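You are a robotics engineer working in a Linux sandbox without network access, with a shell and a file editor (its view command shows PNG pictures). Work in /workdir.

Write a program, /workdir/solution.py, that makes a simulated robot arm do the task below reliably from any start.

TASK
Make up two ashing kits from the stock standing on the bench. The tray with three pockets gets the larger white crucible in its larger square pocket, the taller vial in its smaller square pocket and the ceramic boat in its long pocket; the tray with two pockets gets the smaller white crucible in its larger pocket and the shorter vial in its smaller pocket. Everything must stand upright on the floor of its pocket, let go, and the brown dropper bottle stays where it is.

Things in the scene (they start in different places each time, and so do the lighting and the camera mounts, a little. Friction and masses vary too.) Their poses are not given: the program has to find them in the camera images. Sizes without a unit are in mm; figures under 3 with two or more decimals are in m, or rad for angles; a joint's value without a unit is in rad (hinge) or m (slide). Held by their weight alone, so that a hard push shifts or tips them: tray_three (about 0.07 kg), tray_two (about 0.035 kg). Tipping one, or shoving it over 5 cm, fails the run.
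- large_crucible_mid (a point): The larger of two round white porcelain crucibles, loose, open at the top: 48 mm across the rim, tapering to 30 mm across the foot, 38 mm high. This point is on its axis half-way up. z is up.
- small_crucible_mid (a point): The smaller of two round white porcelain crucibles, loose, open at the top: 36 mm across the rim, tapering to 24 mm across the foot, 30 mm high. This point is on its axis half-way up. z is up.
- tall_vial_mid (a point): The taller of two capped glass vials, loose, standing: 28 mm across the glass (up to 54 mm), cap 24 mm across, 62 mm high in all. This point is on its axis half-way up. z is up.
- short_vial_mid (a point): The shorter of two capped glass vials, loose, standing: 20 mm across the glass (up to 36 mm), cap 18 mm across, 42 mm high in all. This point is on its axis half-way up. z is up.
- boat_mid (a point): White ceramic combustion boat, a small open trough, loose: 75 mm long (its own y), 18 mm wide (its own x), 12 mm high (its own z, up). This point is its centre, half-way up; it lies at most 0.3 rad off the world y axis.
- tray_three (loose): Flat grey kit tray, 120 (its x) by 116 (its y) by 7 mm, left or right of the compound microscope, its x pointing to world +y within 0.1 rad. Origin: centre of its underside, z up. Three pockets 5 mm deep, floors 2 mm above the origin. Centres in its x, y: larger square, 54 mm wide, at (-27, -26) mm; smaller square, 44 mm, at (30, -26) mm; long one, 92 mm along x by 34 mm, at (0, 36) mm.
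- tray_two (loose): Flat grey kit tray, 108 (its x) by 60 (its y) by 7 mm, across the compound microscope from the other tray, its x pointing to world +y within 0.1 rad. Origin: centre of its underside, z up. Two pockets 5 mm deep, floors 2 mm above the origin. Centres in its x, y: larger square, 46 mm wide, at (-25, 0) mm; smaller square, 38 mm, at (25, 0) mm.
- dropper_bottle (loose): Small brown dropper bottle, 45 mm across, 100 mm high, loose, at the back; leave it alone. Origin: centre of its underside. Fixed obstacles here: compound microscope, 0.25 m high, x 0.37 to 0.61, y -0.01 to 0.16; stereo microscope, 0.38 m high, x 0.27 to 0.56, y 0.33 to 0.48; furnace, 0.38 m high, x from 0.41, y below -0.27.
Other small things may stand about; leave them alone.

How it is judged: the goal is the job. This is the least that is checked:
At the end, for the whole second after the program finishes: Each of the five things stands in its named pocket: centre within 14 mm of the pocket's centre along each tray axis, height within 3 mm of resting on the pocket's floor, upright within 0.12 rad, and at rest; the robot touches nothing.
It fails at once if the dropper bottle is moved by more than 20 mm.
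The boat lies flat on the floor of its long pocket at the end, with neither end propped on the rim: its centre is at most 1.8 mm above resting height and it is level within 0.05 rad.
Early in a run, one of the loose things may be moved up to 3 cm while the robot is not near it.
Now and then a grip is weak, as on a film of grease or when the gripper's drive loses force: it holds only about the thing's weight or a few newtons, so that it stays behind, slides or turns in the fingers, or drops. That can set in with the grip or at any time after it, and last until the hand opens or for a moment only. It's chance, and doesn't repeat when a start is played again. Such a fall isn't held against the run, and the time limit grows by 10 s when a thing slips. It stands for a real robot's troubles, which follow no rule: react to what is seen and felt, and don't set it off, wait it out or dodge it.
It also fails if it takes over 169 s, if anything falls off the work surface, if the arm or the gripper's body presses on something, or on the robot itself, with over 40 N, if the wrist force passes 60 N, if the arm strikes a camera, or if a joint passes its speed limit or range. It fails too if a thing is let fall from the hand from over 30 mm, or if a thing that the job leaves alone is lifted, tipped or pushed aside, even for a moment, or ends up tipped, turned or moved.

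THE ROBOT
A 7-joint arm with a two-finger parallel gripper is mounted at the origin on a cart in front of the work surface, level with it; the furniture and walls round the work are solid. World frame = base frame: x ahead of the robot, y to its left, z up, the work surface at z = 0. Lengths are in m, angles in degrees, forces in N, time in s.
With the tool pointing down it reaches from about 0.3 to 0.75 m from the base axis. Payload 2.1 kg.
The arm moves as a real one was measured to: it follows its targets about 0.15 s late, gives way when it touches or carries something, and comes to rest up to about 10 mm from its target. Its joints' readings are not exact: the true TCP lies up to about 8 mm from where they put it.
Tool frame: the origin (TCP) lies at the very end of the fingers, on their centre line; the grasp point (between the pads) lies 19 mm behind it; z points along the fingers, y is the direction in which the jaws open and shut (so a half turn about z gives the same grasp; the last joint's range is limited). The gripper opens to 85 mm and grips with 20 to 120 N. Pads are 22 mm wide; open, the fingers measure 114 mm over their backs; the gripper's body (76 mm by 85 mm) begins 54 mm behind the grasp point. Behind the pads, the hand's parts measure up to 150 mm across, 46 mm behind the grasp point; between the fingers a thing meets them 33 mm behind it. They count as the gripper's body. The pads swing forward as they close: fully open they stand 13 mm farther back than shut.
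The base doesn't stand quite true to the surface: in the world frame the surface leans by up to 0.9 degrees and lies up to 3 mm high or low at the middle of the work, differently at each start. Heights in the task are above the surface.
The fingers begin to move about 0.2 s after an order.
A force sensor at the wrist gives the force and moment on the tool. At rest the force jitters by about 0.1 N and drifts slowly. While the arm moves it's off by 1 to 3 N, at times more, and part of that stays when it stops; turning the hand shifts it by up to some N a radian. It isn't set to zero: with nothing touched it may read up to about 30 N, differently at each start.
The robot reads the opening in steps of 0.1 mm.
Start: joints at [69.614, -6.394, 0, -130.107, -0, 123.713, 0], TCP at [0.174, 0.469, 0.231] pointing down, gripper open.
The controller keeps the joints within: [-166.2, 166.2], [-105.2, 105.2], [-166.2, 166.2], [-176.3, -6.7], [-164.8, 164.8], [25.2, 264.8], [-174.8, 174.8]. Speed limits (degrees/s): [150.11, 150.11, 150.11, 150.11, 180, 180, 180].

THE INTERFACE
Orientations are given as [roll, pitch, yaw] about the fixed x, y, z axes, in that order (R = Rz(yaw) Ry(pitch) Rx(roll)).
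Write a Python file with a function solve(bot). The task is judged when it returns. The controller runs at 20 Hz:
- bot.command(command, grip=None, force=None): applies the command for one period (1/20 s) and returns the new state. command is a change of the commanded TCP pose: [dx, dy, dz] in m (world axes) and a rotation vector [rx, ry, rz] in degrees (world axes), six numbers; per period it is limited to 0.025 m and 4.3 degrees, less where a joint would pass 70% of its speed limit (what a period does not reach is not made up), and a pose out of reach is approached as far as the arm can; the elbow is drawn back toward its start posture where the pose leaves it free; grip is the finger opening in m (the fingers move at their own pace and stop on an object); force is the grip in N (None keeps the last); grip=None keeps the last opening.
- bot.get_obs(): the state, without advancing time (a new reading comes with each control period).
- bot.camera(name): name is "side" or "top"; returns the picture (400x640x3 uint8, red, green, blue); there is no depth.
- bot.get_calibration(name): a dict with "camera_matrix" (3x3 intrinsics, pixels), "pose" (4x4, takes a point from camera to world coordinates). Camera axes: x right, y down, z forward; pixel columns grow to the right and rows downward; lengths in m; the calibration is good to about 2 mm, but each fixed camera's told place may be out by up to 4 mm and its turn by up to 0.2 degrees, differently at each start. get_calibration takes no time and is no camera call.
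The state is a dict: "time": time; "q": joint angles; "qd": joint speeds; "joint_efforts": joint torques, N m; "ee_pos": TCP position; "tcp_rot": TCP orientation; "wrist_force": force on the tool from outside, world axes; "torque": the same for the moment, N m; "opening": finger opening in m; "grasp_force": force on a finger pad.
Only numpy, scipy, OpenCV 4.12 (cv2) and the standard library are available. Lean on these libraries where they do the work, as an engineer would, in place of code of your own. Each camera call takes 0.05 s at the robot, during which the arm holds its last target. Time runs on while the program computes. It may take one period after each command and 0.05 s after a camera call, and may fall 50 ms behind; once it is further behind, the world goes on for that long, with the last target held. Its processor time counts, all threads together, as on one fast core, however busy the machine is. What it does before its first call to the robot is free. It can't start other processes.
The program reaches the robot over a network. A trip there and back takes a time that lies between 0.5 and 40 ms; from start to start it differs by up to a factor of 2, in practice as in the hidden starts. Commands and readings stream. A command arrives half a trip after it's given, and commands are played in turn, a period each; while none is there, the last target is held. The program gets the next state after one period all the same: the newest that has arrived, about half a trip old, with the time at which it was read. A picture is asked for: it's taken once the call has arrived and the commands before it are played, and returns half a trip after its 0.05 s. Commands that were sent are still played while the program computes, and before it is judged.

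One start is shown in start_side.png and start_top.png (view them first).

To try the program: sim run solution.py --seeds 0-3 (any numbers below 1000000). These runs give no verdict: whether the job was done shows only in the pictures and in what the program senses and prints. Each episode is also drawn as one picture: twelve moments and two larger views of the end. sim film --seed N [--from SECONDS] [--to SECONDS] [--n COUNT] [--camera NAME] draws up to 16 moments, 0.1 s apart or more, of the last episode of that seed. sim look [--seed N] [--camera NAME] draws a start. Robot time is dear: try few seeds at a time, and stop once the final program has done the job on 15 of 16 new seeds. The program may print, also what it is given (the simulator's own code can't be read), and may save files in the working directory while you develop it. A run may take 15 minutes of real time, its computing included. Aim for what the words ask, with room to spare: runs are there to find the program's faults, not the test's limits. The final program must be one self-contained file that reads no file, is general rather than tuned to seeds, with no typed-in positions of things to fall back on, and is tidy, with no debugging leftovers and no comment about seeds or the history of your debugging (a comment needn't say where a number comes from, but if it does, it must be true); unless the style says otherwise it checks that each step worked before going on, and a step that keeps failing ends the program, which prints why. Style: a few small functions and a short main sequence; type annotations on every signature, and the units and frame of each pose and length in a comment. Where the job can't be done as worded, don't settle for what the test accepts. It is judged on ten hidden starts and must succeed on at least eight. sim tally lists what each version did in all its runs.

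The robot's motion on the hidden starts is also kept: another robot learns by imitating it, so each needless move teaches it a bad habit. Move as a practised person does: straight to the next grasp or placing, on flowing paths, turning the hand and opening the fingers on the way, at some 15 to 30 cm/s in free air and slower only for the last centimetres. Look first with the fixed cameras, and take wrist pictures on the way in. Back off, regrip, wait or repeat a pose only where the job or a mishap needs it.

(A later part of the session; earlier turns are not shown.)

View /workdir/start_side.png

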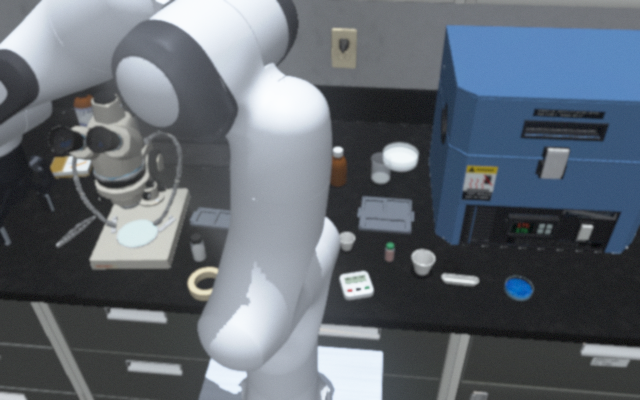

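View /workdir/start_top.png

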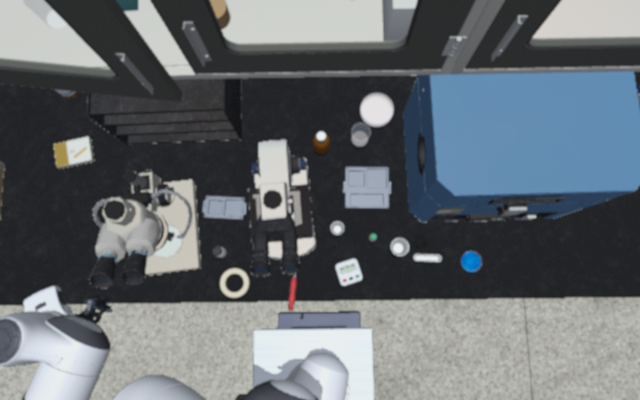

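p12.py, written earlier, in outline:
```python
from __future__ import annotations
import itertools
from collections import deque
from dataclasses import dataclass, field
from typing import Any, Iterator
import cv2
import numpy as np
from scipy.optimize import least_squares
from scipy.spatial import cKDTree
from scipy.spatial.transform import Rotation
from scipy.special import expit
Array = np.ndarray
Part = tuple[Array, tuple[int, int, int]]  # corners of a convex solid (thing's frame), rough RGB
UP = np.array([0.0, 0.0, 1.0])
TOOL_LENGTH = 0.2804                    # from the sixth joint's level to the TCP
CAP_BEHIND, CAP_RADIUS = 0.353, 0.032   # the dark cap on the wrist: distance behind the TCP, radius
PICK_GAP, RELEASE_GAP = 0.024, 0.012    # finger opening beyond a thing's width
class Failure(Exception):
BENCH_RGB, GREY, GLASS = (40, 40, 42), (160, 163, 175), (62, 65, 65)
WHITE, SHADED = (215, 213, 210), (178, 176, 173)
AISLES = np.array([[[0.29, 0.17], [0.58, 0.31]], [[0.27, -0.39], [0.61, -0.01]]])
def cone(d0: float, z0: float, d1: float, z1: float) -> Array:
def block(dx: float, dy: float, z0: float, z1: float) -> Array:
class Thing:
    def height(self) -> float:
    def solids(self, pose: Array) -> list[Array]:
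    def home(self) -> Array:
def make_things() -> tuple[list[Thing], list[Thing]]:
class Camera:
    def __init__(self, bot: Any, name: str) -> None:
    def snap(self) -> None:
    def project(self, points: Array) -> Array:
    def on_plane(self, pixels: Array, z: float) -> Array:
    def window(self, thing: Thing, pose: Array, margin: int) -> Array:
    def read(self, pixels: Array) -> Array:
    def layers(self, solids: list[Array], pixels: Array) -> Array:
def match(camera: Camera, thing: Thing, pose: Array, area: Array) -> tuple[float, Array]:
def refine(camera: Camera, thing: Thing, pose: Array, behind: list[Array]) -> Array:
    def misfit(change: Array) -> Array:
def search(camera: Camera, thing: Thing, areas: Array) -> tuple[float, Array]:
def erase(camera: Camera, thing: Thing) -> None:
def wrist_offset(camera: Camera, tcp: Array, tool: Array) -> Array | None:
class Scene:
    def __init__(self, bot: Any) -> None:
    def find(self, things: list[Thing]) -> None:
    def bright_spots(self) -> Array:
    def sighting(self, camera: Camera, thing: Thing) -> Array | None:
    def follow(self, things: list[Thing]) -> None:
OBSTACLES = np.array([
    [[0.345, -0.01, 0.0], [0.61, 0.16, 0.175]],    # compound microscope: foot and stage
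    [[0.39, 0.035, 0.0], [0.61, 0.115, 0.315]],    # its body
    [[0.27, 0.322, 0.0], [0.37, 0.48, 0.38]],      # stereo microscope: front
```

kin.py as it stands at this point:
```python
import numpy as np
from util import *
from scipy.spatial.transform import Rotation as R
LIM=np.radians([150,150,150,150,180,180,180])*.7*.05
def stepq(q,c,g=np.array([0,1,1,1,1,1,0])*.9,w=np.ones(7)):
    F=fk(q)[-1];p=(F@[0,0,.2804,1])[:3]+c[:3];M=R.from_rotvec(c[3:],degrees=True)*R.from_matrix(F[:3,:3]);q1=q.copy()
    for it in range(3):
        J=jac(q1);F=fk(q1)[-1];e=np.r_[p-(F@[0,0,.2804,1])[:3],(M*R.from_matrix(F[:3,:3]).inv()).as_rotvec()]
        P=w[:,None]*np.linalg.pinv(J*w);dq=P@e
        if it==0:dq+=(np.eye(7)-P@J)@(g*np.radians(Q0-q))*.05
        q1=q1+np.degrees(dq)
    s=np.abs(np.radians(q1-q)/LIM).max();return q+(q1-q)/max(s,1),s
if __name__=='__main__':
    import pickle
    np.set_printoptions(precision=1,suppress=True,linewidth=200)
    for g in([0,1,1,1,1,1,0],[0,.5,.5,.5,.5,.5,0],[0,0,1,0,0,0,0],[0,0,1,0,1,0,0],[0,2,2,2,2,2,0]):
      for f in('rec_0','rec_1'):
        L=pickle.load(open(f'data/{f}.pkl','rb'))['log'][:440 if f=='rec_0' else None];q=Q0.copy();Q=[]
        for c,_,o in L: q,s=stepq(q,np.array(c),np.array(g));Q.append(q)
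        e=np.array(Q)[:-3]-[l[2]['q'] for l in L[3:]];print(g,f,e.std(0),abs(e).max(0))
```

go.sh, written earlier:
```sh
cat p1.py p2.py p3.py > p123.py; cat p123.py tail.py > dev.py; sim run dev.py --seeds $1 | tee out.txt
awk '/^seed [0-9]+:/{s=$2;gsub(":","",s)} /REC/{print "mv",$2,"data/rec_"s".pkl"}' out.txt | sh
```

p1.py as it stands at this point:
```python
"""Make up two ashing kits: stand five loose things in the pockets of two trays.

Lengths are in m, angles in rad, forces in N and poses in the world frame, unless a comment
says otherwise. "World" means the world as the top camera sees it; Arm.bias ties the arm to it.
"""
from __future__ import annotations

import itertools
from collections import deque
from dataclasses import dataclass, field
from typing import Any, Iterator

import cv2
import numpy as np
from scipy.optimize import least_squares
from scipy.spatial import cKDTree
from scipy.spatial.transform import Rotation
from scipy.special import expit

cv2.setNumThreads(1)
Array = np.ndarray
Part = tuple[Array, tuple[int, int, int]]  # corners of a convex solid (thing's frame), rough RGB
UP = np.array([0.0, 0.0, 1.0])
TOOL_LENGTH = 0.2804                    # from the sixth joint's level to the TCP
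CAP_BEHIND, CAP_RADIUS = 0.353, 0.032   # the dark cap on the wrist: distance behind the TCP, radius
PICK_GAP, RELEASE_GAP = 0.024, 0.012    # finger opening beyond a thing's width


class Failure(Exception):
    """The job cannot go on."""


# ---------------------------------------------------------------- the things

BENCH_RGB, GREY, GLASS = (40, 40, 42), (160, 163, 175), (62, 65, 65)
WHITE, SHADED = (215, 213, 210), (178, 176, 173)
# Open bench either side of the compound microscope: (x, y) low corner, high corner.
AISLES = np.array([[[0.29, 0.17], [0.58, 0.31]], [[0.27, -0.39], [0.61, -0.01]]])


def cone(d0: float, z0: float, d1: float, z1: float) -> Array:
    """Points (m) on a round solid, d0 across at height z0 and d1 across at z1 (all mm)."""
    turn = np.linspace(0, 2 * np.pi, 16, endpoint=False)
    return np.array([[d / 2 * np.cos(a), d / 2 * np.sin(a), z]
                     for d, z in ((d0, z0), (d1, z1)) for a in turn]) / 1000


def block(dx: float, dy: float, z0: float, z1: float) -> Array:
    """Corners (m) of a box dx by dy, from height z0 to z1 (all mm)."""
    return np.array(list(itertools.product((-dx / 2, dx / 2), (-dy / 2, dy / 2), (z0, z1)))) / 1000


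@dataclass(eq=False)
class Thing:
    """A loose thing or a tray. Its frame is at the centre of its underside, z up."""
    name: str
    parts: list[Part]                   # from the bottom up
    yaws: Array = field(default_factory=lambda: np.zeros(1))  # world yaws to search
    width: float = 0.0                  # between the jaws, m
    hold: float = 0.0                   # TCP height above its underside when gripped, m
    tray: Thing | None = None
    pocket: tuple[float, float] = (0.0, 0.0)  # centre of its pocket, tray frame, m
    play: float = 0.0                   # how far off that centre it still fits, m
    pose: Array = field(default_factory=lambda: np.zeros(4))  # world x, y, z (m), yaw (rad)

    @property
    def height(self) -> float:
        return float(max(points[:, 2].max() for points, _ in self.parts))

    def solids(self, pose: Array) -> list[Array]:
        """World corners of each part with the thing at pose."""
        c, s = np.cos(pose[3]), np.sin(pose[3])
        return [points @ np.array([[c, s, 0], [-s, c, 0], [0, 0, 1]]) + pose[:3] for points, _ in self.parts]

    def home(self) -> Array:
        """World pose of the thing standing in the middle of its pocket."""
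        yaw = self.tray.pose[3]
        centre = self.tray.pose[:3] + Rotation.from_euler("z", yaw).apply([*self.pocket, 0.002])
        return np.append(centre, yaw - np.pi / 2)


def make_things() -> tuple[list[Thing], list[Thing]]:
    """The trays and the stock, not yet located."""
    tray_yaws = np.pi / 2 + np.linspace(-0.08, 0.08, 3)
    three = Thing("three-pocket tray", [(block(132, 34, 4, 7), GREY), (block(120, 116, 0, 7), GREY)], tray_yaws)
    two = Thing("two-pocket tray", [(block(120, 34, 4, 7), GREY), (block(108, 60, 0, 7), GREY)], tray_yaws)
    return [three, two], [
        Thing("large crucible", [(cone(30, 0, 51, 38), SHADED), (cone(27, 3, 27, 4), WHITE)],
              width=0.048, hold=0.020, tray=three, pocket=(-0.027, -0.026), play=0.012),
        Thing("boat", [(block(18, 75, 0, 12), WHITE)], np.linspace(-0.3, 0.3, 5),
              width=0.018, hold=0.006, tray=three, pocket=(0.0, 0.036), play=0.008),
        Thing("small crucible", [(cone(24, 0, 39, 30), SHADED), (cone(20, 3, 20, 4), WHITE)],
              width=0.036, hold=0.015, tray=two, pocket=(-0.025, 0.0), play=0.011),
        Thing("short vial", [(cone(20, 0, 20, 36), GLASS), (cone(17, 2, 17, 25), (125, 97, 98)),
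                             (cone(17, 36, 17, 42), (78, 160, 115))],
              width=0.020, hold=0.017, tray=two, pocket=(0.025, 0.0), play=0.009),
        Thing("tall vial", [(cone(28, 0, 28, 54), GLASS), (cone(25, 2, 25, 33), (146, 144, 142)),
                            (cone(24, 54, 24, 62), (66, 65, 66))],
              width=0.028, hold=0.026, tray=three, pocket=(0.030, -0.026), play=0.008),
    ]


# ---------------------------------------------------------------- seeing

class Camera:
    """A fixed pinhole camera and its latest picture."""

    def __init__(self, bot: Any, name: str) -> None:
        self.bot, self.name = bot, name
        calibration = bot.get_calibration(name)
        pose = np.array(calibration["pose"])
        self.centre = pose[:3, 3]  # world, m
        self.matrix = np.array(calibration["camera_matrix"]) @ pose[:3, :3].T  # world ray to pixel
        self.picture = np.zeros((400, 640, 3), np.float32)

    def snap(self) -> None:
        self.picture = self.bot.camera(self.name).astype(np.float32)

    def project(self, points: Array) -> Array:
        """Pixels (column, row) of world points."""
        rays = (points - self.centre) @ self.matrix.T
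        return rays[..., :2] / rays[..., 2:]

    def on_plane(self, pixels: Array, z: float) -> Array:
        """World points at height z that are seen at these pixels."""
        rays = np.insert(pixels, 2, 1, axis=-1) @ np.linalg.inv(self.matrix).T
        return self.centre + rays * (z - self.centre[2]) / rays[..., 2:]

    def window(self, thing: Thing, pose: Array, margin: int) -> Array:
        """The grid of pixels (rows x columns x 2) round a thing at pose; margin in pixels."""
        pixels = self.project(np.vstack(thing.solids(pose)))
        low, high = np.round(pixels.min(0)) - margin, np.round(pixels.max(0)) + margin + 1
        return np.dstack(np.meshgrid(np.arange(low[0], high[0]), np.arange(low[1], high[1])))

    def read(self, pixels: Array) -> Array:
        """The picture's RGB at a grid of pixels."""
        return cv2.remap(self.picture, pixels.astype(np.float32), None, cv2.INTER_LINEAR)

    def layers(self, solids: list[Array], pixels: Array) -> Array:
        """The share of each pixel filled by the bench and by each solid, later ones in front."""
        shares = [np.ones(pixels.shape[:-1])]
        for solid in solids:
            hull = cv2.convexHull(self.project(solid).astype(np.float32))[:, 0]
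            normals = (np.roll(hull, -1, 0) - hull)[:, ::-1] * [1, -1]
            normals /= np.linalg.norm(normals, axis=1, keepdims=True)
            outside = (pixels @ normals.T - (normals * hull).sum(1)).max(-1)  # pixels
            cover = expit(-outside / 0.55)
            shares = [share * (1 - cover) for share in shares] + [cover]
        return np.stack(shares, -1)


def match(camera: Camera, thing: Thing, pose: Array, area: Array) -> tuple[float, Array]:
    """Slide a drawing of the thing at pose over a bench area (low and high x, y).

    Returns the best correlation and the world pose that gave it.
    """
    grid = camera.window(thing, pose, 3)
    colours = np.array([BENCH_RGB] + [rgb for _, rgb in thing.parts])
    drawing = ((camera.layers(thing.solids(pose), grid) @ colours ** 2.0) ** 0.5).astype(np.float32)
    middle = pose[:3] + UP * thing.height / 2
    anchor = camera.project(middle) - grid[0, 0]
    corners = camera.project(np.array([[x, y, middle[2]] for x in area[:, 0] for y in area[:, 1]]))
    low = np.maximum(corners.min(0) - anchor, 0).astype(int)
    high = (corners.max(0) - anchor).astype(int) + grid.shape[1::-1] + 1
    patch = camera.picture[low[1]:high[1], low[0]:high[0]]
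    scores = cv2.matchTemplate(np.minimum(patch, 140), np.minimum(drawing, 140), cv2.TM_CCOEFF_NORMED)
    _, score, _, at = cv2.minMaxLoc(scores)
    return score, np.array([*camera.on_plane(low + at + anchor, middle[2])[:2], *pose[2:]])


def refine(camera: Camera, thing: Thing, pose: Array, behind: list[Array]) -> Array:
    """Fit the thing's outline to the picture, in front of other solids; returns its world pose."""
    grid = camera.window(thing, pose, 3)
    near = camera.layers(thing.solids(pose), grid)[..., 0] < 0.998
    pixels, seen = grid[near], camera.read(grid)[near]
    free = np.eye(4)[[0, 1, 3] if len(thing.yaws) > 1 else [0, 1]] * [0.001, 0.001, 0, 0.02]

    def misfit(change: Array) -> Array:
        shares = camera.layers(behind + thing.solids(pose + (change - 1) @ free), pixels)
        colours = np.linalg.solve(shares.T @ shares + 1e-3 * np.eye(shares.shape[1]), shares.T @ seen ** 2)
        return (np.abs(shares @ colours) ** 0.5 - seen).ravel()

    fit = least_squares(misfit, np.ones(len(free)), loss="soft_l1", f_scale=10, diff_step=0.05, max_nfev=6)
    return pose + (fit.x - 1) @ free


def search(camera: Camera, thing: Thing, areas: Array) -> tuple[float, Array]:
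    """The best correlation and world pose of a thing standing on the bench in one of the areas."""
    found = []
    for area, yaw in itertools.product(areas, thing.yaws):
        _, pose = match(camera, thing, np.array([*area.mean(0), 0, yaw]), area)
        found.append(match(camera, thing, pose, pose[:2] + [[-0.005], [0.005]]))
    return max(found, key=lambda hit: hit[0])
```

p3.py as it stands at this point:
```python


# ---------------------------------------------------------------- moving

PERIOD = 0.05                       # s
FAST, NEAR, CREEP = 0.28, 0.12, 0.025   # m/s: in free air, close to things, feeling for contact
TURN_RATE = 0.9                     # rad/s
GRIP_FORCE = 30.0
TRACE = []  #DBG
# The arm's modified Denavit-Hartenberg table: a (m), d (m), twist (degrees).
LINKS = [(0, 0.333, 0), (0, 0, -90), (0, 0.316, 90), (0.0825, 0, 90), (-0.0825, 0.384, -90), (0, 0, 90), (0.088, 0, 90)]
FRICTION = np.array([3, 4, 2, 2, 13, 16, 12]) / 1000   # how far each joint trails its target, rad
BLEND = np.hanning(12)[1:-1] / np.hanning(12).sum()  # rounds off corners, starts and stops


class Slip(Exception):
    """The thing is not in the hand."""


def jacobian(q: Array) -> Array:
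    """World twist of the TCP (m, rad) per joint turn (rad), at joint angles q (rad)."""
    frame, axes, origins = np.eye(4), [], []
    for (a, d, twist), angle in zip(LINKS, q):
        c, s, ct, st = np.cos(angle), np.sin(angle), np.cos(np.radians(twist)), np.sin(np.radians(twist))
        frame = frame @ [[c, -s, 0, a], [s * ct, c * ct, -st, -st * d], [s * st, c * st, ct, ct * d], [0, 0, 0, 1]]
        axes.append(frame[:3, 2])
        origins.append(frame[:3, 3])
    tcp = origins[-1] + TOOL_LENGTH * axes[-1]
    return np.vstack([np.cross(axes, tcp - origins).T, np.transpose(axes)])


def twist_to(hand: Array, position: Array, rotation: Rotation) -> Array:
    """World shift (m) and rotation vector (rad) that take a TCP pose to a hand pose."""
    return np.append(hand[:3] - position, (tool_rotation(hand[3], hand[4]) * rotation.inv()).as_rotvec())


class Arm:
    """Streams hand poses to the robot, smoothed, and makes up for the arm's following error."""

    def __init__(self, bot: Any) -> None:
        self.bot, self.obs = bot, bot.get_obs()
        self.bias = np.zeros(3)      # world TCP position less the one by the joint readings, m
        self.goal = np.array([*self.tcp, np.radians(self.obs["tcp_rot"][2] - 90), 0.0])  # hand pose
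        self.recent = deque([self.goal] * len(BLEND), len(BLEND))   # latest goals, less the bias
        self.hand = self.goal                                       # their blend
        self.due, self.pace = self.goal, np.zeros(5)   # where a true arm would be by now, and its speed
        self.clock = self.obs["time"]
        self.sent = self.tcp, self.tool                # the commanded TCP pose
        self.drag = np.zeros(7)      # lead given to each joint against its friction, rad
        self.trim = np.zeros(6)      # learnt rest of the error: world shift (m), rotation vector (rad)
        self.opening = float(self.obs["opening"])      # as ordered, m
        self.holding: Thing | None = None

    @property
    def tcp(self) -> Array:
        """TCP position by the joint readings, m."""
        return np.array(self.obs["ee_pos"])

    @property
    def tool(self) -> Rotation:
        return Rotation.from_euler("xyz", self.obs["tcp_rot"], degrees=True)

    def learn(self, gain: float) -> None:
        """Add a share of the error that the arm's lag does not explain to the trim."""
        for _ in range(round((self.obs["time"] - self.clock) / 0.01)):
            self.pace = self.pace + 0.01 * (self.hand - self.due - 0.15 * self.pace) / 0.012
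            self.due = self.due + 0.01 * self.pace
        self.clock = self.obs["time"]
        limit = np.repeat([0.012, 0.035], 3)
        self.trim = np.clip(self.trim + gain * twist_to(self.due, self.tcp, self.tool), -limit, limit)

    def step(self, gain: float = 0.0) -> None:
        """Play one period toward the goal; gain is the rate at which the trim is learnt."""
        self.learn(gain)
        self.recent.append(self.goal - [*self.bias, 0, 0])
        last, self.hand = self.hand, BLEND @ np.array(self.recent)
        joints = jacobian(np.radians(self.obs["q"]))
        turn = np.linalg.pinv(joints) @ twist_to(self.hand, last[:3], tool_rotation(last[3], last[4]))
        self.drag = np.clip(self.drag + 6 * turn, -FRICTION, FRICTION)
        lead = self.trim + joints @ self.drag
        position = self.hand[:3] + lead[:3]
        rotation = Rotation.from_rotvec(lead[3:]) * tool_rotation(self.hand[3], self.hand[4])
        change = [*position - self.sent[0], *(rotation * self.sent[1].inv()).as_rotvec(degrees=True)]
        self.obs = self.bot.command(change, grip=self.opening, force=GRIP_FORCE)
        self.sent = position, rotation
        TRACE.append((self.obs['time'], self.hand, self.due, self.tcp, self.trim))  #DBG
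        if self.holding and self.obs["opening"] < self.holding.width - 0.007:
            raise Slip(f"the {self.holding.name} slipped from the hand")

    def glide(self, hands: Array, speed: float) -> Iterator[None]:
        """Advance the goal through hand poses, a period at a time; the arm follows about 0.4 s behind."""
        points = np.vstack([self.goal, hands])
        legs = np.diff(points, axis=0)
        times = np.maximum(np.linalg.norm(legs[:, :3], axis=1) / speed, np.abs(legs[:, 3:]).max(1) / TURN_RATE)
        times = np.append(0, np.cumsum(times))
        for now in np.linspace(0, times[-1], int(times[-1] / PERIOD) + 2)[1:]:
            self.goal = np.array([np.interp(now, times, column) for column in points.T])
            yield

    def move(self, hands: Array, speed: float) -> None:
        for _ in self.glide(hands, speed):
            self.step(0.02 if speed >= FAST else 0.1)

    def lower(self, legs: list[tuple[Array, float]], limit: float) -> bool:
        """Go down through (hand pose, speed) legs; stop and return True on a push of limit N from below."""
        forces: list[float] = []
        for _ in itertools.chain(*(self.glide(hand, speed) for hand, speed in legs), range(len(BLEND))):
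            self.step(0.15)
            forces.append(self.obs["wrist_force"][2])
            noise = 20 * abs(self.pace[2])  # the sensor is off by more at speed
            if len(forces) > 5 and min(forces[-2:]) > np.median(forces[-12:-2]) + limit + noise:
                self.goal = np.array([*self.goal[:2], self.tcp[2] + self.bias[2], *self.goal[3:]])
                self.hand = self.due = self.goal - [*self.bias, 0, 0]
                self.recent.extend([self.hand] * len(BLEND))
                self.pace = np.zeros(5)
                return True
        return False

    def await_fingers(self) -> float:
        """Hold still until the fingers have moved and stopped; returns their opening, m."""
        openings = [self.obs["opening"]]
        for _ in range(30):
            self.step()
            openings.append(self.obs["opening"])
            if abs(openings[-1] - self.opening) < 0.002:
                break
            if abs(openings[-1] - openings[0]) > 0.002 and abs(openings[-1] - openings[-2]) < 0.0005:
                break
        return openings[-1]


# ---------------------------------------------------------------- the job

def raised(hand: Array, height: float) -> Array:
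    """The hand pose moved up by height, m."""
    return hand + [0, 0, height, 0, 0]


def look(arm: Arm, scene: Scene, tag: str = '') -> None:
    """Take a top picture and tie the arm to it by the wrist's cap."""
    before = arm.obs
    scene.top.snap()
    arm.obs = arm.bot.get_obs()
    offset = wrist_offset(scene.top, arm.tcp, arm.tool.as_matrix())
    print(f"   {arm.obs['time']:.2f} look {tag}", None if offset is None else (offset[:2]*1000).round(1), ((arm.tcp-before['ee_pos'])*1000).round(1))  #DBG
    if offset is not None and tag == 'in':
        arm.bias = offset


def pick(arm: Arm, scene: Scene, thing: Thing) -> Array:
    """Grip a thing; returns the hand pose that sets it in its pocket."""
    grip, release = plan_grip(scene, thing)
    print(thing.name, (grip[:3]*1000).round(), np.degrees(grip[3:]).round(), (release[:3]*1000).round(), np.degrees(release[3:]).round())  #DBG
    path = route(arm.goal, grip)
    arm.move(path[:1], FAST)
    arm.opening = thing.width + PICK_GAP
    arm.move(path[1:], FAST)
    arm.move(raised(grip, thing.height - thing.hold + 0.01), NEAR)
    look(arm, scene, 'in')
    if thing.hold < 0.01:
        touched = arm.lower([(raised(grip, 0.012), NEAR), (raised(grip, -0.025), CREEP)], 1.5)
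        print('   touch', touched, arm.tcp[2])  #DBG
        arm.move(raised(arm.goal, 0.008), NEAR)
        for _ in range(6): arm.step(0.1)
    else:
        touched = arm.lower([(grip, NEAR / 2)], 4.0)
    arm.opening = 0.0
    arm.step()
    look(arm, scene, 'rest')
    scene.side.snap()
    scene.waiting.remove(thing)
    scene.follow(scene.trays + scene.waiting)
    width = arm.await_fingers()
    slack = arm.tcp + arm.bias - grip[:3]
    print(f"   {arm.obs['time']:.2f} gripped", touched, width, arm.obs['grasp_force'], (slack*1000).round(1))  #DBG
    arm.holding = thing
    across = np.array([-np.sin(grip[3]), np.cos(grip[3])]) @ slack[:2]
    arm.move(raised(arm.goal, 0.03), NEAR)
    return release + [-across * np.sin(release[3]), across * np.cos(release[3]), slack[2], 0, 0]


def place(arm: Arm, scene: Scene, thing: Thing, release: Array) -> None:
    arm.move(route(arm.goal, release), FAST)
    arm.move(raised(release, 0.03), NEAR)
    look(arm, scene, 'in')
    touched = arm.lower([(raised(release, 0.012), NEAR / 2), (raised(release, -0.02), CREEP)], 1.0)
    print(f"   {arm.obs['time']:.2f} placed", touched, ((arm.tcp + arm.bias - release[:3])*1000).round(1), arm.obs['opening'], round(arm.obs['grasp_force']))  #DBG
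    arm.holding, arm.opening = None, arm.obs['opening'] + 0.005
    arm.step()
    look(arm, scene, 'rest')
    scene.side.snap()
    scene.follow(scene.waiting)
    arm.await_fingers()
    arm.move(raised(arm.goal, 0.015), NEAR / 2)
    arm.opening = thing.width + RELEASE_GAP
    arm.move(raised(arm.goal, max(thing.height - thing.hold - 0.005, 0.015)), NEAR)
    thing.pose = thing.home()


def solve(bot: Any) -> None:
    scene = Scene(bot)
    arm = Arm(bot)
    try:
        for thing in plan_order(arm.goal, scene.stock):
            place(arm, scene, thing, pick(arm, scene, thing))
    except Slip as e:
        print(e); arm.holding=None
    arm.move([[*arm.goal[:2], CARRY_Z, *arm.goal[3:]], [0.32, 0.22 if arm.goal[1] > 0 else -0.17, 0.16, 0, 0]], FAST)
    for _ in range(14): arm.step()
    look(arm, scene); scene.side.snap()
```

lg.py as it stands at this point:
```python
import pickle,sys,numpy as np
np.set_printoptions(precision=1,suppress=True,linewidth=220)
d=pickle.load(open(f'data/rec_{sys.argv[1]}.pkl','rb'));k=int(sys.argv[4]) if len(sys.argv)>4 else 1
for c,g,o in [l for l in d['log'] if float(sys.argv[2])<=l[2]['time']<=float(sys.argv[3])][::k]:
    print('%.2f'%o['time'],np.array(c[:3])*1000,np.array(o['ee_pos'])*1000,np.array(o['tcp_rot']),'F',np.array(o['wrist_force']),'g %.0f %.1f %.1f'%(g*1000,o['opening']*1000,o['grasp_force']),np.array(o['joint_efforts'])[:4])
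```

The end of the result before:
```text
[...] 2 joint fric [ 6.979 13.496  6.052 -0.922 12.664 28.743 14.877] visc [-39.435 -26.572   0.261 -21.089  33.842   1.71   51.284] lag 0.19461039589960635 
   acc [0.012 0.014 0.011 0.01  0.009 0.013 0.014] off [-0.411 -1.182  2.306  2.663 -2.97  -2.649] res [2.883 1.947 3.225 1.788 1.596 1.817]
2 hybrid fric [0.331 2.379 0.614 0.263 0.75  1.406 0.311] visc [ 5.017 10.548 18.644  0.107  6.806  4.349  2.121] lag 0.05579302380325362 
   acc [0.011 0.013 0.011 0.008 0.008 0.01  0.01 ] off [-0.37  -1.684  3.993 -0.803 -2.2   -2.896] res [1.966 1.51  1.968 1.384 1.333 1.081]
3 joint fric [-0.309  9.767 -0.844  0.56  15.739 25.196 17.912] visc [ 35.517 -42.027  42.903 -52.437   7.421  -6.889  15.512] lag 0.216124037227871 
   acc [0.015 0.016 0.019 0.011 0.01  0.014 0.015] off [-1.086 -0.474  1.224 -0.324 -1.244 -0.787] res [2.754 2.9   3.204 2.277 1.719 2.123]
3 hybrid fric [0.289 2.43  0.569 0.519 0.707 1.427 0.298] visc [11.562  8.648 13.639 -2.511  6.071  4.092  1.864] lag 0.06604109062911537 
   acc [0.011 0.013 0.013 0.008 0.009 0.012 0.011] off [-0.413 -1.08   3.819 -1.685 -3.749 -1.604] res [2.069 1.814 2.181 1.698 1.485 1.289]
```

```bash
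cd /workdir; cat > capfit.py <<'E'
import p12,pickle,sys
from p12 import *
from kin import jac
np.set_printoptions(precision=1,suppress=True,linewidth=200)
class B:
    def __init__(s,d): s.d=d
    def get_calibration(s,n): return s.d['cal'][n]
D=[pickle.load(open(f'data/rec_{s}.pkl','rb')) for s in sys.argv[1:]]
def off(top,p,tau):
    _,im,a,b=p;top.picture=im.astype('f4');v=jac(b['q'])@np.radians(b['qd'])
    r=wrist_offset(top,b['ee_pos']-tau*v[:3],(Rotation.from_rotvec(-tau*v[3:])*Rotation.from_euler('xyz',b['tcp_rot'],degrees=True)).as_matrix());return np.full(2,np.nan) if r is None else r[:2]*1000
for tau in(0,.02,.04,.06,.08):
    o=[]
    for d in D:
        top=Camera(B(d),'top');P=[p for p in d['pics'] if p[0]=='top'][1:];P=P[:len(P)//2*2];e=np.array([off(top,p,tau) for p in P]);o.append(e[::2]-e[1::2])
    print(tau,[np.sqrt(np.nanmean(x**2)).round(2) for x in o],np.nanmean(np.vstack(o),0),np.nanstd(np.vstack(o),0))
for h in(.343,.348,.353,.358):
    p12.CAP_BEHIND=h;o=[]
    for d in D:
        top=Camera(B(d),'top');P=[p for p in d['pics'] if p[0]=='top'][2::2];e=np.array([off(top,p,0) for p in P]);o.append(np.r_[np.nanmean(e,0),np.nanstd(e,0)])
    print(h,*o)
E
python3 capfit.py 0 1 2 3
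```

```text
0 [np.float64(1.93), np.float64(2.14), np.float64(1.87), np.float64(2.04)] [ 0.7 -0. ] [2.  1.9]
0.02 [np.float64(1.32), np.float64(1.55), np.float64(1.39), np.float64(1.46)] [ 0.5 -0. ] [1.4 1.4]
0.04 [np.float64(0.84), np.float64(1.08), np.float64(0.84), np.float64(0.86)] [ 0.4 -0.1] [0.9 0.8]
0.06 [np.float64(0.7), np.float64(0.97), np.float64(0.62), np.float64(0.45)] [ 0.3 -0.1] [0.8 0.5]
0.08 [np.float64(0.93), np.float64(1.43), np.float64(0.81), np.float64(0.68)] [ 0.2 -0.1] [1.2 0.8]
0.343 [ 2.7 -4.1  2.   1.6] [-3.8  1.3  2.5  1.4] [ 2.8 -3.1  1.6  1.7] [ 0.7 -5.1  1.2  1.7]
0.348 [ 2.  -2.7  1.2  0.6] [-4.5  2.   1.8  1.4] [ 1.9 -2.1  1.1  0.9] [-0.4 -4.6  0.9  1. ]
0.353 [ 1.2 -1.2  0.8  1. ] [-5.1  2.7  1.2  1.9] [ 1.  -1.2  0.9  0.9] [-1.5 -4.1  0.6  1.4]
0.358 [0.4 0.1 1.  2.2] [-5.7  3.3  1.1  2.7] [ 0.1 -0.2  1.1  1.8] [-2.7 -3.6  0.6  2.2]
```

```bash
cd /workdir; python3 - <<'E'
s=open('p1.py').read()
s=s.replace("0.353, 0.032","0.350, 0.032")
s=s.replace("    play: float = 0.0                   # how far off that centre it still fits, m\n","    room: float = 0.0                   # width of that pocket, m\n    play: float = 0.0                   # how far off its centre the thing still fits, m\n")
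for p,r in(("(-0.027, -0.026)",54),("(0.0, 0.036)",34),("(-0.025, 0.0)",46),("(0.025, 0.0)",38),("(0.030, -0.026)",44)): s=s.replace(f"pocket={p}, ",f"pocket={p}, room=0.0{r}, ")
open('p1.py','w').write(s)
s=open('p3.py').read()
s=s.replace('''FRICTION = np.array([3, 4, 2, 2, 13, 16, 12]) / 1000   # how far each joint trails its target, rad
''','''# A model of how the arm trails its target, fitted to logged motion.
JOINT_STIFFNESS = np.diag([40, 30, 50, 25, 35, 25, 10])         # N m/rad
TCP_STIFFNESS = np.diag([750, 750, 750, 15, 15, 15])            # N/m, N m/rad
FRICTION = np.array([0.7, 2.1, 0.6, 0.5, 0.7, 1.3, 0.3])        # N m
DAMPING = np.array([6, 9, 8, 3, 6, 4, 2])                       # N m s/rad
PICTURE_AGE = 0.055                 # s, when the camera call returns
''')
a=s.index("    def learn");b=s.index("        position = self.hand[:3] + lead")
s=s[:a]+'''    def shortfall(self) -> Array:
        """The part of the following error that the arm's lag does not explain, as a twist."""
        for _ in range(round((self.obs["time"] - self.clock) / 0.01)):
            self.pace = self.pace + 0.01 * (self.hand - self.due - 0.2 * self.pace) / 0.016
            self.due = self.due + 0.01 * self.pace
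        self.clock = self.obs["time"]
        return twist_to(self.due, self.tcp, self.tool)

    def drag(self, motion: Array) -> Array:
        """The lead (a twist) that overcomes joint friction and evens out the lag, for a period's motion."""
        joints = jacobian(np.radians(self.obs["q"]))
        turn = np.linalg.pinv(joints) @ motion
        self.sense = np.clip(self.sense + turn / 0.001, -1, 1)
        stiffness = JOINT_STIFFNESS + joints.T @ TCP_STIFFNESS @ joints
        torque = FRICTION * self.sense + DAMPING * turn / PERIOD
        return joints @ np.linalg.solve(stiffness, torque) - 0.11 * motion / PERIOD

    def step(self, correct: bool = True) -> None:
        """Play one period toward the goal; correct is False while the fingers touch something."""
        error = self.shortfall()
        if correct:
            calm = 1 / (1 + (np.linalg.norm(self.pace[:3]) / 0.1) ** 4)
            limit = np.repeat([0.012, 0.035], 3)
            self.trim = np.clip(self.trim + 0.12 * calm * error, -limit, limit)
            self.nudge = np.clip(0.5 * error, -limit / 2, limit / 2)
        self.recent.append(self.goal - [*self.bias, 0, 0])
        last, self.hand = self.hand, BLEND @ np.array(self.recent)
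        lead = self.trim + self.nudge + self.drag(twist_to(self.hand, last[:3], tool_rotation(last[3], last[4])))
'''+s[b:]
s=s.replace("        self.drag = np.zeros(7)      # lead given to each joint against its friction, rad\n","        self.sense = np.zeros(7)     # the way each joint last turned, -1 to 1\n        self.nudge = np.zeros(6)\n")
s=s.replace("TRACE.append((self.obs['time'], self.hand, self.due, self.tcp, self.trim))","TRACE.append((self.clock, self.hand, error, self.tcp, self.trim))")
s=s.replace("self.step(0.02 if speed >= FAST else 0.1)","self.step()").replace("self.step(0.15)","self.step()")
s=s.replace("""        for _ in range(30):
            self.step()
""","""        for _ in range(30):
            self.step(correct=False)
""")
s=s.replace('''    offset = wrist_offset(scene.top, arm.tcp, arm.tool.as_matrix())
''','''    since = PICTURE_AGE * jacobian(np.radians(arm.obs["q"])) @ np.radians(arm.obs["qd"])
    offset = wrist_offset(scene.top, arm.tcp - since[:3], (Rotation.from_rotvec(-since[3:]) * arm.tool).as_matrix())
''')
s=s.replace('''        for _ in range(6): arm.step(0.1)
''','''        for _ in range(30):
            arm.step()
            if arm.tcp[2] + arm.bias[2] > arm.goal[2] - 0.002: break
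''')
s=s.replace("    arm.opening = 0.0\n    arm.step()","    arm.opening = 0.0\n    arm.step(False)")
s=s.replace('''    arm.holding, arm.opening = None, arm.obs['opening'] + 0.005
    arm.step()''','''    wide = thing.width + RELEASE_GAP
    arm.holding, arm.opening = None, thing.room - 0.0125 if thing.width < 0.025 else wide
    arm.step(False)''')
s=s.replace('''    arm.move(raised(arm.goal, 0.015), NEAR / 2)
    arm.opening = thing.width + RELEASE_GAP
    arm.move(raised(arm.goal, max(thing.height - thing.hold - 0.005, 0.015)), NEAR)
''','''    arm.move(raised(arm.goal, max(thing.height - thing.hold, 0.02) + 0.01), NEAR)
''')
open('p3.py','w').write(s)
E
cat > tr.py <<'E'
import pickle,numpy as np,sys
np.set_printoptions(precision=1,suppress=True,linewidth=200)
d=pickle.load(open(f'data/rec_{sys.argv[1]}.pkl','rb'))
for t,h,e,p,tr in [x for x in d['trace'] if float(sys.argv[2])<x[0]<float(sys.argv[3])][::int(sys.argv[4])]: print('%.2f'%t,h[:3]*1000,p*1000,'e',e[:3]*1000,np.degrees(e[3:]),'trim',tr[:3]*1000)
E
sh go.sh 2; python3 tr.py 2 7.5 18.5 2
```

```text
seed 2: ran (48.47 s, 0.12 s of it while the program computed)
  peaks (forces smoothed over 0.04 s; joint_speed as a share of its limit): {'wrist_N': 16.47, 'joint_speed': 0.45}
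  printed:
    large crucible [366. 250.  20.] [-18.   2.] [ 558. -188.   22.] [0. 2.]
       2.51 look in [ 3.9 -1. ] [-1.  -0.5 -8.3]
       3.62 look rest [ 3.4 -1.7] [-0.4  0.6 -0.8]
    moved boat [ 0.00976275  0.02772208  0.         -0.00102375] 0.002 3.6833
       3.98 gripped False 0.044954 30.485195730580017 [-0.2  0.3 -0.4]
       8.25 look in [ 2.3 -2. ] [ 0.3 -0.6 -6.8]
       9.50 placed True [ 1.5  1.4 -2.9] 0.044954 31
       9.62 look rest [ 1.3 -1.8] [ 0.2 -0.4 -0.1]
    boat [ 417. -137.    6.] [-13.   8.] [ 498. -155.    8.] [-5.  8.]
       11.74 look in [ 1.  -1.7] [-0.4 -0.5 -8.5]
       touch True 0.0003477936351872109
       13.51 look rest [ 0.3 -1. ] [-0.1  0.5  2. ]
       13.87 gripped True 0.015827 29.219167828559875 [1.6 1.  6.7]
       15.43 look in [ 1.7 -2.4] [-1.8 -0.2 -5.5]
       16.78 placed True [ 1.  -0.5  0.3] 0.015827 30
       16.90 look rest [ 1.4 -1.7] [ 0. -0.  0.]
    short vial [ 374. -234.   17.] [-36.  22.] [502. 288.  19.] [18. 22.]
       19.12 look in [-1.2 -2.5] [ 1.3  3.4 -7.9]
       20.34 look rest [-1.5 -2.7] [ 1.5  0.6 -0.4]
       20.70 gripped False 0.018221 29.2400771076791 [ 1.7  0.4 -0.3]
       25.07 look in [ 4.3 -2.7] [ 0.6 -0.6 -4.7]
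       26.12 placed True [-0.2  0.1  6.8] 0.018221 29
       26.23 look rest [ 3.8 -2.6] [0.4 0.2 0.1]
    tall vial [ 341. -311.   26.] [9. 2.] [ 562. -131.   28.] [0. 2.]
       30.76 look in [1.3 0.9] [-0.8 -8.3 -9.7]
       32.17 look rest [ 0.3 -0.7] [1.3 0.2 0.3]
       32.52 gripped False 0.026467 30.328527025412768 [ 2.4 -0.9 -1.4]
       34.83 look in [ 0.9 -1.8] [ 1.8  0.5 -7. ]
       36.08 placed True [0.6 0.  3.2] 0.026467 31
       36.19 look rest [ 1.3 -1.3] [ 0.4 -0.2  0.1]
    small crucible [428. -65.  15.] [ 9. 14.] [500. 235.  17.] [-27.  14.]
       38.21 look in [ 1.6 -2.2] [ 0.5 -0.  -8.4]
       39.27 look rest [ 0.8 -1.6] [ 0.1  0.2 -0.2]
       39.62 gripped False 0.032984 29.565695082340007 [0.6 0.2 0.7]
       43.78 look in [ 2.3 -1.8] [ 0.5 -0.  -4.3]
       44.88 placed True [0.9 0.3 4.5] 0.032851000000000005 30
       44.99 look rest [ 2.  -1.5] [ 0.2  0.  -0. ]
       47.11 look  [ 3.9 -1.1] [ 1.3 -1.1  0. ]
    REC data/run_1799219660044541421.pkl
seed 2 drawn, picture: /workdir/pics/film_26_2.png
1 run
7.53 [ 518.6 -158.7  177. ] [ 494.5 -137.9  221.6] e [ 2.6 -3.  -5. ] [-1.1 -0.9  0.1] trim [ 2.3 -1.8  1.1]
7.63 [ 531.3 -168.8  154.5] [ 506.9 -148.   198.9] e [ 2.3 -3.9 -6.6] [-1.2 -0.8  0.1] trim [ 2.4 -1.9  1. ]
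7.73 [ 542.6 -177.8  133.3] [ 518.4 -159.9  174.1] e [ 3.3 -2.8 -5. ] [-1.2 -0.8  0.2] trim [ 2.4 -1.9  1. ]
7.83 [ 550.1 -183.8  115.3] [ 530.4 -171.6  150. ] e [ 3.9 -0.4 -2.3] [-1.1 -0.9  0.3] trim [ 2.4 -1.9  1. ]
7.93 [ 553.3 -186.3  101. ] [ 542.  -180.6  128.5] e [ 2.4  1.9 -0. ] [-0.7 -0.8  0.2] trim [ 2.4 -1.9  1. ]
8.03 [ 553.8 -186.7   89.1] [ 550.3 -185.9  110.3] e [-0.3  2.8  1.9] [-0.3 -0.6  0.1] trim [ 2.4 -1.8  1. ]
8.13 [ 553.8 -186.7   77.5] [ 553.3 -188.2   96.3] e [-1.4  2.9  2.6] [ 0.1 -0.4  0.1] trim [ 2.4 -1.7  1.1]
8.30 [ 553.9 -186.7   66.2] [ 553.4 -189.3   82.6] e [ 0.3  2.3 -0.1] [ 0.  -0.2  0.1] trim [ 2.4 -1.4  1.1]
8.40 [ 554.3 -186.4   56. ] [ 553.7 -189.1   77.8] e [ 0.6  2.4 -4.1] [-0.1 -0.1  0.1] trim [ 2.5 -1.1  0.7]
8.50 [ 554.9 -186.    47.8] [ 553.4 -187.7   68.6] e [ 0.6  1.6 -6.7] [-0.2 -0.   0.1] trim [ 2.5 -0.8 -0.2]
8.60 [ 555.3 -185.8   41.3] [ 552.5 -186.3   55.1] e [ 1.6  0.4 -3.9] [-0.2 -0.1  0.1] trim [ 2.8 -0.7 -1. ]
8.70 [ 555.4 -185.7   36.1] [ 552.2 -185.9   42. ] e [ 2.5 -0.2  2.1] [-0.  -0.4 -0.1] trim [ 3.2 -0.7 -0.8]
8.80 [ 555.4 -185.7   32.2] [ 553.2 -185.9   34.3] e [ 2.6 -0.2  6.1] [ 0.1 -0.4 -0.1] trim [ 3.7 -0.7  0.2]
8.90 [ 555.4 -185.7   29.3] [ 555.4 -186.2   32.6] e [1.  0.3 4.9] [ 0.1 -0.2 -0.1] trim [ 4.  -0.7  1.5]
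9.00 [ 555.4 -185.7   26.8] [ 556.6 -186.2   32.8] e [-0.8  0.5  0.6] [-0.1 -0.  -0. ] trim [ 3.9 -0.6  1.9]
9.10 [ 555.4 -185.7   24.3] [ 556.5 -185.5   31.3] e [-1.2  0.2 -2.2] [-0.4  0.1  0.1] trim [ 3.7 -0.5  1.5]
9.20 [ 555.4 -185.7   21.9] [ 556.4 -184.6   27.8] e [-1.  -0.7 -2.6] [-0.6  0.1  0.1] trim [ 3.4 -0.6  0.8]
9.30 [ 555.4 -185.7   19.4] [ 556.5 -183.9   23. ] e [-1.  -1.5 -0.7] [-0.7  0.1  0.1] trim [ 3.2 -0.9  0.5]
9.40 [ 555.4 -185.7   17. ] [ 556.5 -184.2   19. ] e [-1.1 -1.7  1.5] [-0.7  0.1  0. ] trim [ 2.9 -1.3  0.8]
9.50 [ 555.4 -185.7   18.7] [ 557.2 -184.7   18.7] e [-1.5 -1.4  0. ] [-0.5  0.2 -0.2] trim [ 2.8 -1.5  1. ]
9.72 [ 555.4 -185.7   18.7] [ 557.4 -185.5   18.5] e [-2.2 -0.3 -0. ] [-0.3  0.3 -0.5] trim [ 2.8 -1.5  1. ]
9.82 [ 555.4 -185.7   18.8] [ 557.1 -185.9   18.2] e [-1.8  0.   0.3] [-0.3  0.2 -0.6] trim [ 2.6 -1.5  1.1]
9.93 [ 555.4 -185.7   20.2] [ 556.8 -185.9   17.9] e [-1.5  0.3  0.6] [-0.3  0.2 -0.6] trim [ 2.2 -1.5  1.2]
10.03 [ 555.4 -185.7   25.1] [ 556.8 -186.4   18.4] e [-1.3  0.2  1.4] [-0.3  0.1 -0.4] trim [ 1.9 -1.4  1.5]
10.12 [ 555.4 -185.7   34.8] [ 557.5 -186.8   22.5] e [-1.7  1.2  1.3] [ 0.2 -0.  -0.1] trim [ 1.5 -1.2  1.8]
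10.22 [ 555.4 -185.7   49.9] [ 557.5 -185.3   28.9] e [-2.3  0.5  0.8] [ 0.8 -0.2  0.2] trim [ 1. -1.  2.]
10.32 [ 555.2 -185.6   70.2] [ 556.1 -184.    37.8] e [-1.4 -1.1  2.6] [ 0.9 -0.3  0.2] trim [ 0.8 -1.1  2.3]
10.43 [ 552.2 -184.5   91.8] [ 555.4 -183.9   51.7] e [-0.3 -1.9  5.5] [ 0.7 -0.4  0.1] trim [ 0.8 -1.2  2.5]
10.53 [ 541.6 -180.8  107.4] [ 556.4 -185.    73.1] e [-1.5 -0.8  5.7] [ 0.7 -0.3 -0. ] trim [ 0.8 -1.2  2.6]
10.62 [ 522.3 -173.9  113.9] [ 557.8 -185.5  100.2] e [-7.7  1.8 -1.3] [ 0.9  0.4 -0.3] trim [ 0.7 -1.2  2.6]
10.72 [ 497.7 -165.1  115. ] [ 550.5 -184.7  121.2] e [-17.3   5.6 -12.9] [ 1.2  1.9 -0.5] trim [ 0.4 -1.1  2.4]
10.82 [ 472.1 -156.   115. ] [ 526.5 -178.7  127.2] e [-16.8   8.2 -17.2] [ 1.3  2.3 -0.8] trim [ 0.1 -1.   2.2]
10.93 [ 447.5 -147.3  114.5] [ 498.1 -167.9  123.5] e [-10.5   7.2 -12.5] [ 1.3  1.8 -1. ] trim [ 0.  -0.9  2.1]
11.03 [ 428.2 -140.4  111.7] [ 471.4 -156.4  119. ] e [-6.5  3.9 -6.1] [ 1.1  1.4 -1.1] trim [-0.  -0.9  2. ]
11.12 [ 417.6 -136.6  104.8] [ 447.1 -147.9  117.6] e [-3.8  1.6 -3.7] [ 0.9  1.3 -1. ] trim [-0.1 -0.9  2. ]
11.22 [ 414.5 -135.5   94.6] [ 426.5 -142.6  117. ] e [ 0.3  1.6 -6.7] [ 0.5  1.2 -0.5] trim [-0.1 -0.8  1.9]
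11.32 [ 414.4 -135.5   83. ] [ 414.3 -138.9  110. ] e [  5.1   1.6 -10. ] [-0.   0.9 -0.1] trim [ 0.2 -0.8  1.4]
11.43 [ 414.4 -135.5   71.4] [ 412.  -135.7   97. ] e [ 5.3  0.7 -8.2] [-0.2  0.4  0.1] trim [ 0.7 -0.7  0.5]
11.53 [ 414.4 -135.5   59.8] [ 414.  -133.5   81. ] e [ 1.5 -1.1 -3.9] [-0.   0.1  0.2] trim [ 1.  -0.7 -0. ]
11.62 [ 414.4 -135.5   48.2] [ 414.4 -133.    65.4] e [-0.6 -2.2  1.1] [ 0.2 -0.   0.1] trim [ 0.9 -0.9 -0. ]
11.79 [ 414.5 -135.5   36.7] [ 413.3 -134.7   47.9] e [ 0.2 -1.3  4.6] [ 0.3 -0.1  0.1] trim [ 0.9 -1.1  0.6]
11.89 [ 414.8 -135.6   26.7] [ 413.6 -135.4   43.5] e [ 0.8 -0.2  1.9] [ 0.3 -0.   0.1] trim [ 1.  -1.2  1. ]
11.99 [ 415.2 -135.7   19.4] [ 414.  -135.3   37.9] e [ 0.5 -0.1 -3. ] [0.1 0.1 0.2] trim [ 1.1 -1.2  0.7]
12.09 [ 415.6 -135.8   15.2] [ 412.9 -135.3   28.3] e [ 1.1 -0.2 -4.2] [-0.   0.1  0.2] trim [ 1.3 -1.2  0.1]
12.19 [ 415.7 -135.8   12.5] [ 411.6 -135.4   17.3] e [ 3.  -0.3 -0.3] [ 0.  -0.2  0.2] trim [ 1.8 -1.3 -0.2]
12.29 [ 415.7 -135.8   10. ] [ 412.6 -135.5    9.8] e [ 3.6 -0.3  4.2] [ 0.2 -0.5  0.1] trim [ 2.6 -1.3  0.5]
12.39 [ 415.7 -135.8    7.5] [ 415.3 -135.7    7.7] e [ 1.7 -0.2  5.2] [ 0.3 -0.5  0.1] trim [ 3.1 -1.4  1.7]
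12.49 [ 415.7 -135.8    5.1] [ 417.1 -136.2    8.3] e [-0.8  0.1  2.3] [ 0.3 -0.2  0.1] trim [ 3.1 -1.4  2.5]
12.59 [ 415.7 -135.8    2.6] [ 417.1 -136.6    8.2] e [-1.6  0.7 -0.6] [ 0.1 -0.   0.1] trim [ 2.7 -1.3  2.5]
12.69 [ 415.7 -135.8    0.1] [ 416.4 -136.5    6.8] e [-1.1  0.9 -2.4] [-0.1  0.   0.1] trim [ 2.4 -1.1  2. ]
12.79 [ 415.7 -135.8   -2.4] [ 415.7 -135.9    3.5] e [-0.4  0.5 -2.4] [-0.2 -0.   0.1] trim [ 2.3 -0.9  1.4]
12.89 [ 415.7 -135.8   -4.8] [ 415.7 -135.4    0.1] e [ 0.2 -0.3 -0.8] [-0.1 -0.1  0. ] trim [ 2.3 -1.   1.2]
12.99 [ 415.7 -135.8    0.4] [ 415.6 -135.5    0.4] e [ 0.  -0.3  0. ] [-0.1  0.   0. ] trim [ 2.3 -1.   1.1]
13.09 [ 415.7 -135.8    1.3] [ 415.7 -135.6    0.5] e [ 0.1 -0.3  0. ] [-0.2  0.1  0. ] trim [ 2.3 -1.1  1.1]
13.19 [ 415.7 -135.8    3.6] [ 416.3 -135.8    1.4] e [-0.2 -0.2 -0. ] [-0.2  0.1  0.1] trim [ 2.3 -1.2  1.1]
13.29 [ 415.7 -135.8    6.4] [ 417.8 -136.1    4.5] e [-1.4  0.2 -1. ] [-0.   0.3 -0. ] trim [ 2.  -1.1  0.9]
13.39 [ 415.7 -135.8    8. ] [ 418.8 -135.7    8.3] e [-2.8  0.2 -2.9] [ 0.1  0.3 -0.1] trim [ 1.8 -1.1  0.7]
13.62 [ 415.7 -135.8    8.3] [ 417.6 -134.5   12.2] e [-2.3 -1.2 -4.8] [ 0.1  0.3 -0.1] trim [ 1.8 -1.1  0.7]
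13.72 [ 415.7 -135.8    8.3] [ 417.2 -134.4   12.2] e [-1.7 -1.4 -4.3] [ 0.1  0.2 -0.1] trim [ 1.8 -1.1  0.7]
13.82 [ 415.7 -135.8    8.3] [ 417.3 -134.8   12.7] e [-1.6 -1.2 -4.3] [ 0.1  0.2 -0. ] trim [ 1.8 -1.1  0.7]
13.92 [ 415.7 -135.8    8.8] [ 416.9 -135.2   12.6] e [-1.5 -0.8 -4.3] [ 0.2  0.2 -0. ] trim [ 1.4 -1.3 -0.4]
14.02 [ 415.7 -135.8   11.2] [ 416.3 -135.7   12.4] e [-0.9 -0.4 -3.9] [ 0.2  0.2 -0. ] trim [ 1.1 -1.4 -1.3]
14.12 [ 415.7 -135.8   17.1] [ 416.  -136.2   12.4] e [-0.5  0.3 -2.8] [0.2 0.2 0.1] trim [ 1.  -1.4 -2.1]
14.22 [ 415.7 -135.8   26.6] [ 415.2 -135.9   12.8] e [-0.   0.3 -0.1] [0.2 0.1 0. ] trim [ 1.  -1.3 -2.3]
14.32 [ 415.7 -135.8   40.6] [ 414.9 -135.2   16.4] e [ 0.8 -0.2  3.9] [ 0.1 -0.2 -0.1] trim [ 1.1 -1.3 -1.7]
14.42 [ 415.7 -135.8   60.4] [ 416.2 -134.5   26.3] e [ 0.3 -1.   6.5] [ 0.1 -0.4 -0.1] trim [ 1.2 -1.4 -0.9]
14.52 [ 417.3 -136.1   83.5] [ 417.9 -133.9   43.6] e [-1.4 -1.6  6.3] [ 0.  -0.4 -0.1] trim [ 1.1 -1.5 -0.6]
14.62 [ 424.8 -137.7  102.3] [ 417.9 -133.5   66.3] e [-1.9 -2.3  3.7] [-0.1 -0.4 -0.1] trim [ 1.1 -1.5 -0.5]
14.72 [ 441.3 -141.   112.2] [ 416.8 -133.5   89.7] e [ 2.3 -3.2 -0.7] [-0.3 -0.5  0.2] trim [ 1.1 -1.6 -0.5]
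14.82 [ 463.8 -145.6  114.4] [ 421.3 -135.   106.3] e [ 9.7 -4.3 -5.1] [-0.6 -0.7  0.6] trim [ 1.3 -1.7 -0.6]
14.92 [ 483.3 -149.6  111.6] [ 436.8 -139.3  113.7] e [13.8 -4.4 -5.4] [-0.9 -1.   1.1] trim [ 1.5 -1.8 -0.7]
15.02 [ 494.1 -151.8  104.7] [ 462.  -146.5  114.3] e [10.4 -1.8 -4.1] [-0.9 -1.   1.2] trim [ 1.7 -1.8 -0.8]
15.12 [ 497.2 -152.4   94.4] [ 486.  -151.   108.3] e [ 0.1  1.5 -2. ] [-0.6 -0.5  0.8] trim [ 1.8 -1.8 -0.9]
15.22 [ 497.4 -152.5   82.8] [ 498.  -152.    97.9] e [-6.5  1.4  1.4] [-0.5 -0.1  0.4] trim [ 1.4 -1.7 -0.8]
15.32 [ 497.4 -152.5   71. ] [ 498.8 -152.2   87.8] e [-5.5  0.4  3.5] [-0.3  0.1  0.2] trim [ 0.8 -1.6 -0.5]
15.48 [ 497.3 -152.4   59.6] [ 495.  -152.8   76. ] e [1.9 0.1 0.8] [0. 0. 0.] trim [ 1.  -1.6 -0.3]
15.58 [ 497.1 -152.2   49.5] [ 495.6 -153.6   71. ] e [ 2.8  0.6 -3.3] [ 0.2  0.1 -0. ] trim [ 1.4 -1.5 -0.6]
15.68 [ 496.9 -152.    41.6] [ 495.9 -153.5   61.3] e [ 1.7  1.2 -5.8] [ 0.2  0.2 -0. ] trim [ 1.7 -1.4 -1.4]
15.78 [ 496.7 -151.8   35.7] [ 495.  -152.7   47.4] e [ 1.8  0.9 -2.5] [ 0.1  0.1 -0. ] trim [ 1.9 -1.2 -1.9]
15.88 [ 496.7 -151.7   30.9] [ 493.8 -152.1   34.6] e [2.8 0.2 3.7] [ 0.1 -0.2 -0. ] trim [ 2.4 -1.2 -1.5]
15.98 [ 496.7 -151.7   26.8] [ 493.8 -152.1   27.9] e [3.2 0.1 7.3] [ 0.1 -0.3 -0. ] trim [ 3.  -1.1 -0.1]
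16.08 [ 496.7 -151.7   23.7] [ 495.3 -152.4   27.4] e [2.3 0.5 5.2] [ 0.2 -0.1 -0. ] trim [ 3.6 -1.   1.2]
16.18 [ 496.7 -151.7   21.1] [ 497.1 -152.9   28.3] e [ 0.3  1.  -0. ] [0.2 0.1 0. ] trim [ 3.8 -0.9  1.5]
16.28 [ 496.7 -151.7   18.7] [ 496.5 -152.5   26.6] e [-0.5  1.1 -3.4] [0.1 0.1 0. ] trim [ 3.7 -0.6  0.9]
16.38 [ 496.7 -151.7   16.2] [ 494.9 -151.8   21.7] e [ 1.   0.4 -2.8] [-0.  -0.1 -0. ] trim [ 3.8 -0.5  0.1]
16.48 [ 496.7 -151.7   13.7] [ 494.6 -151.6   16.1] e [ 2.1 -0.1  0.3] [-0.1 -0.3 -0. ] trim [ 4.3 -0.5 -0. ]
16.58 [ 496.7 -151.7   11.3] [ 496.6 -152.1   15.4] e [ 1.5 -0.1  1.8] [-0.1 -0.3 -0. ] trim [ 4.7 -0.5  0.4]
16.68 [ 496.7 -151.7    8.8] [ 497.6 -152.3   15. ] e [-0.7  0.5 -1. ] [-0. -0. -0.] trim [ 4.6 -0.4  0.3]
16.78 [ 496.7 -151.7   14.9] [ 497.6 -152.3   14.9] e [-1.   0.5  0. ] [-0.  0.  0.] trim [ 4.5 -0.3  0.1]
17.01 [ 496.7 -151.7   14.9] [ 497.5 -152.1   14.5] e [-1.   0.5  0. ] [-0.1  0.1  0. ] trim [ 4.5 -0.3  0.1]
17.11 [ 496.7 -151.7   15.4] [ 496.8 -151.5   12.9] e [-0.5  0.1  1.2] [-0.2 -0.   0. ] trim [ 4.4 -0.3  0.3]
17.21 [ 496.7 -151.7   17.8] [ 497.1 -151.5   12.9] e [-0.  -0.4  2.5] [-0.2 -0.1 -0. ] trim [ 4.3 -0.3  0.8]
17.31 [ 496.7 -151.7   23.7] [ 499.3 -152.3   16.2] e [-1.5  0.2  2. ] [-0.1  0.1 -0. ] trim [ 4.1 -0.3  1.4]
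17.41 [ 496.7 -151.7   33.1] [ 500.5 -152.3   22.2] e [-3.5  0.7 -0.1] [-0.1  0.4 -0. ] trim [ 3.4 -0.2  1.5]
17.51 [ 496.7 -151.7   46.3] [ 499.7 -151.6   29. ] e [-3.6  0.3 -1.2] [-0.   0.3 -0.1] trim [ 2.6 -0.1  1.2]
17.61 [ 496.7 -151.7   64.2] [ 498.  -150.5   36.9] e [-2.1 -0.7  0.5] [-0.  -0.  -0.1] trim [ 2.2 -0.1  1.2]
17.71 [ 495.7 -151.9   84.9] [ 497.4 -149.6   48.5] e [-0.8 -1.7  3.7] [-0.1 -0.2 -0.1] trim [ 2.2 -0.2  1.4]
17.81 [ 490.2 -152.9  102.4] [ 498.5 -148.9   66.5] e [-1.6 -2.7  5.3] [-0.  -0.2 -0.2] trim [ 2.1 -0.3  1.5]
17.91 [ 476.8 -155.3  112. ] [ 499.7 -149.8   90.5] e [-5.2 -3.3  1.7] [ 0.1  0.2 -0.6] trim [ 2.  -0.4  1.6]
18.01 [ 456.9 -158.9  114.8] [ 497.7 -154.7  113.8] e [-11.5  -1.4  -7.8] [ 0.4  1.  -1.3] trim [ 1.7 -0.4  1.4]
18.11 [ 434.5 -162.9  115. ] [ 482.9 -155.8  124.4] e [-16.4   0.5 -15. ] [ 1.   2.2 -2.1] trim [ 1.3 -0.4  1. ]
18.21 [ 411.9 -167.   115. ] [ 458.4 -155.6  122.9] e [-12.   -3.2 -12.7] [ 0.7  2.1 -2.6] trim [ 1.  -0.4  0.7]
18.31 [ 389.8 -171.5  115. ] [ 433.1 -159.8  118.2] e [-6.7 -5.1 -5.8] [ 0.5  1.7 -2.7] trim [ 0.9 -0.5  0.6]
18.41 [ 372.3 -178.9  115. ] [ 410.3 -166.5  116.7] e [-4.1 -3.2 -1.4] [ 0.7  1.5 -2.7] trim [ 0.9 -0.5  0.6]
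```

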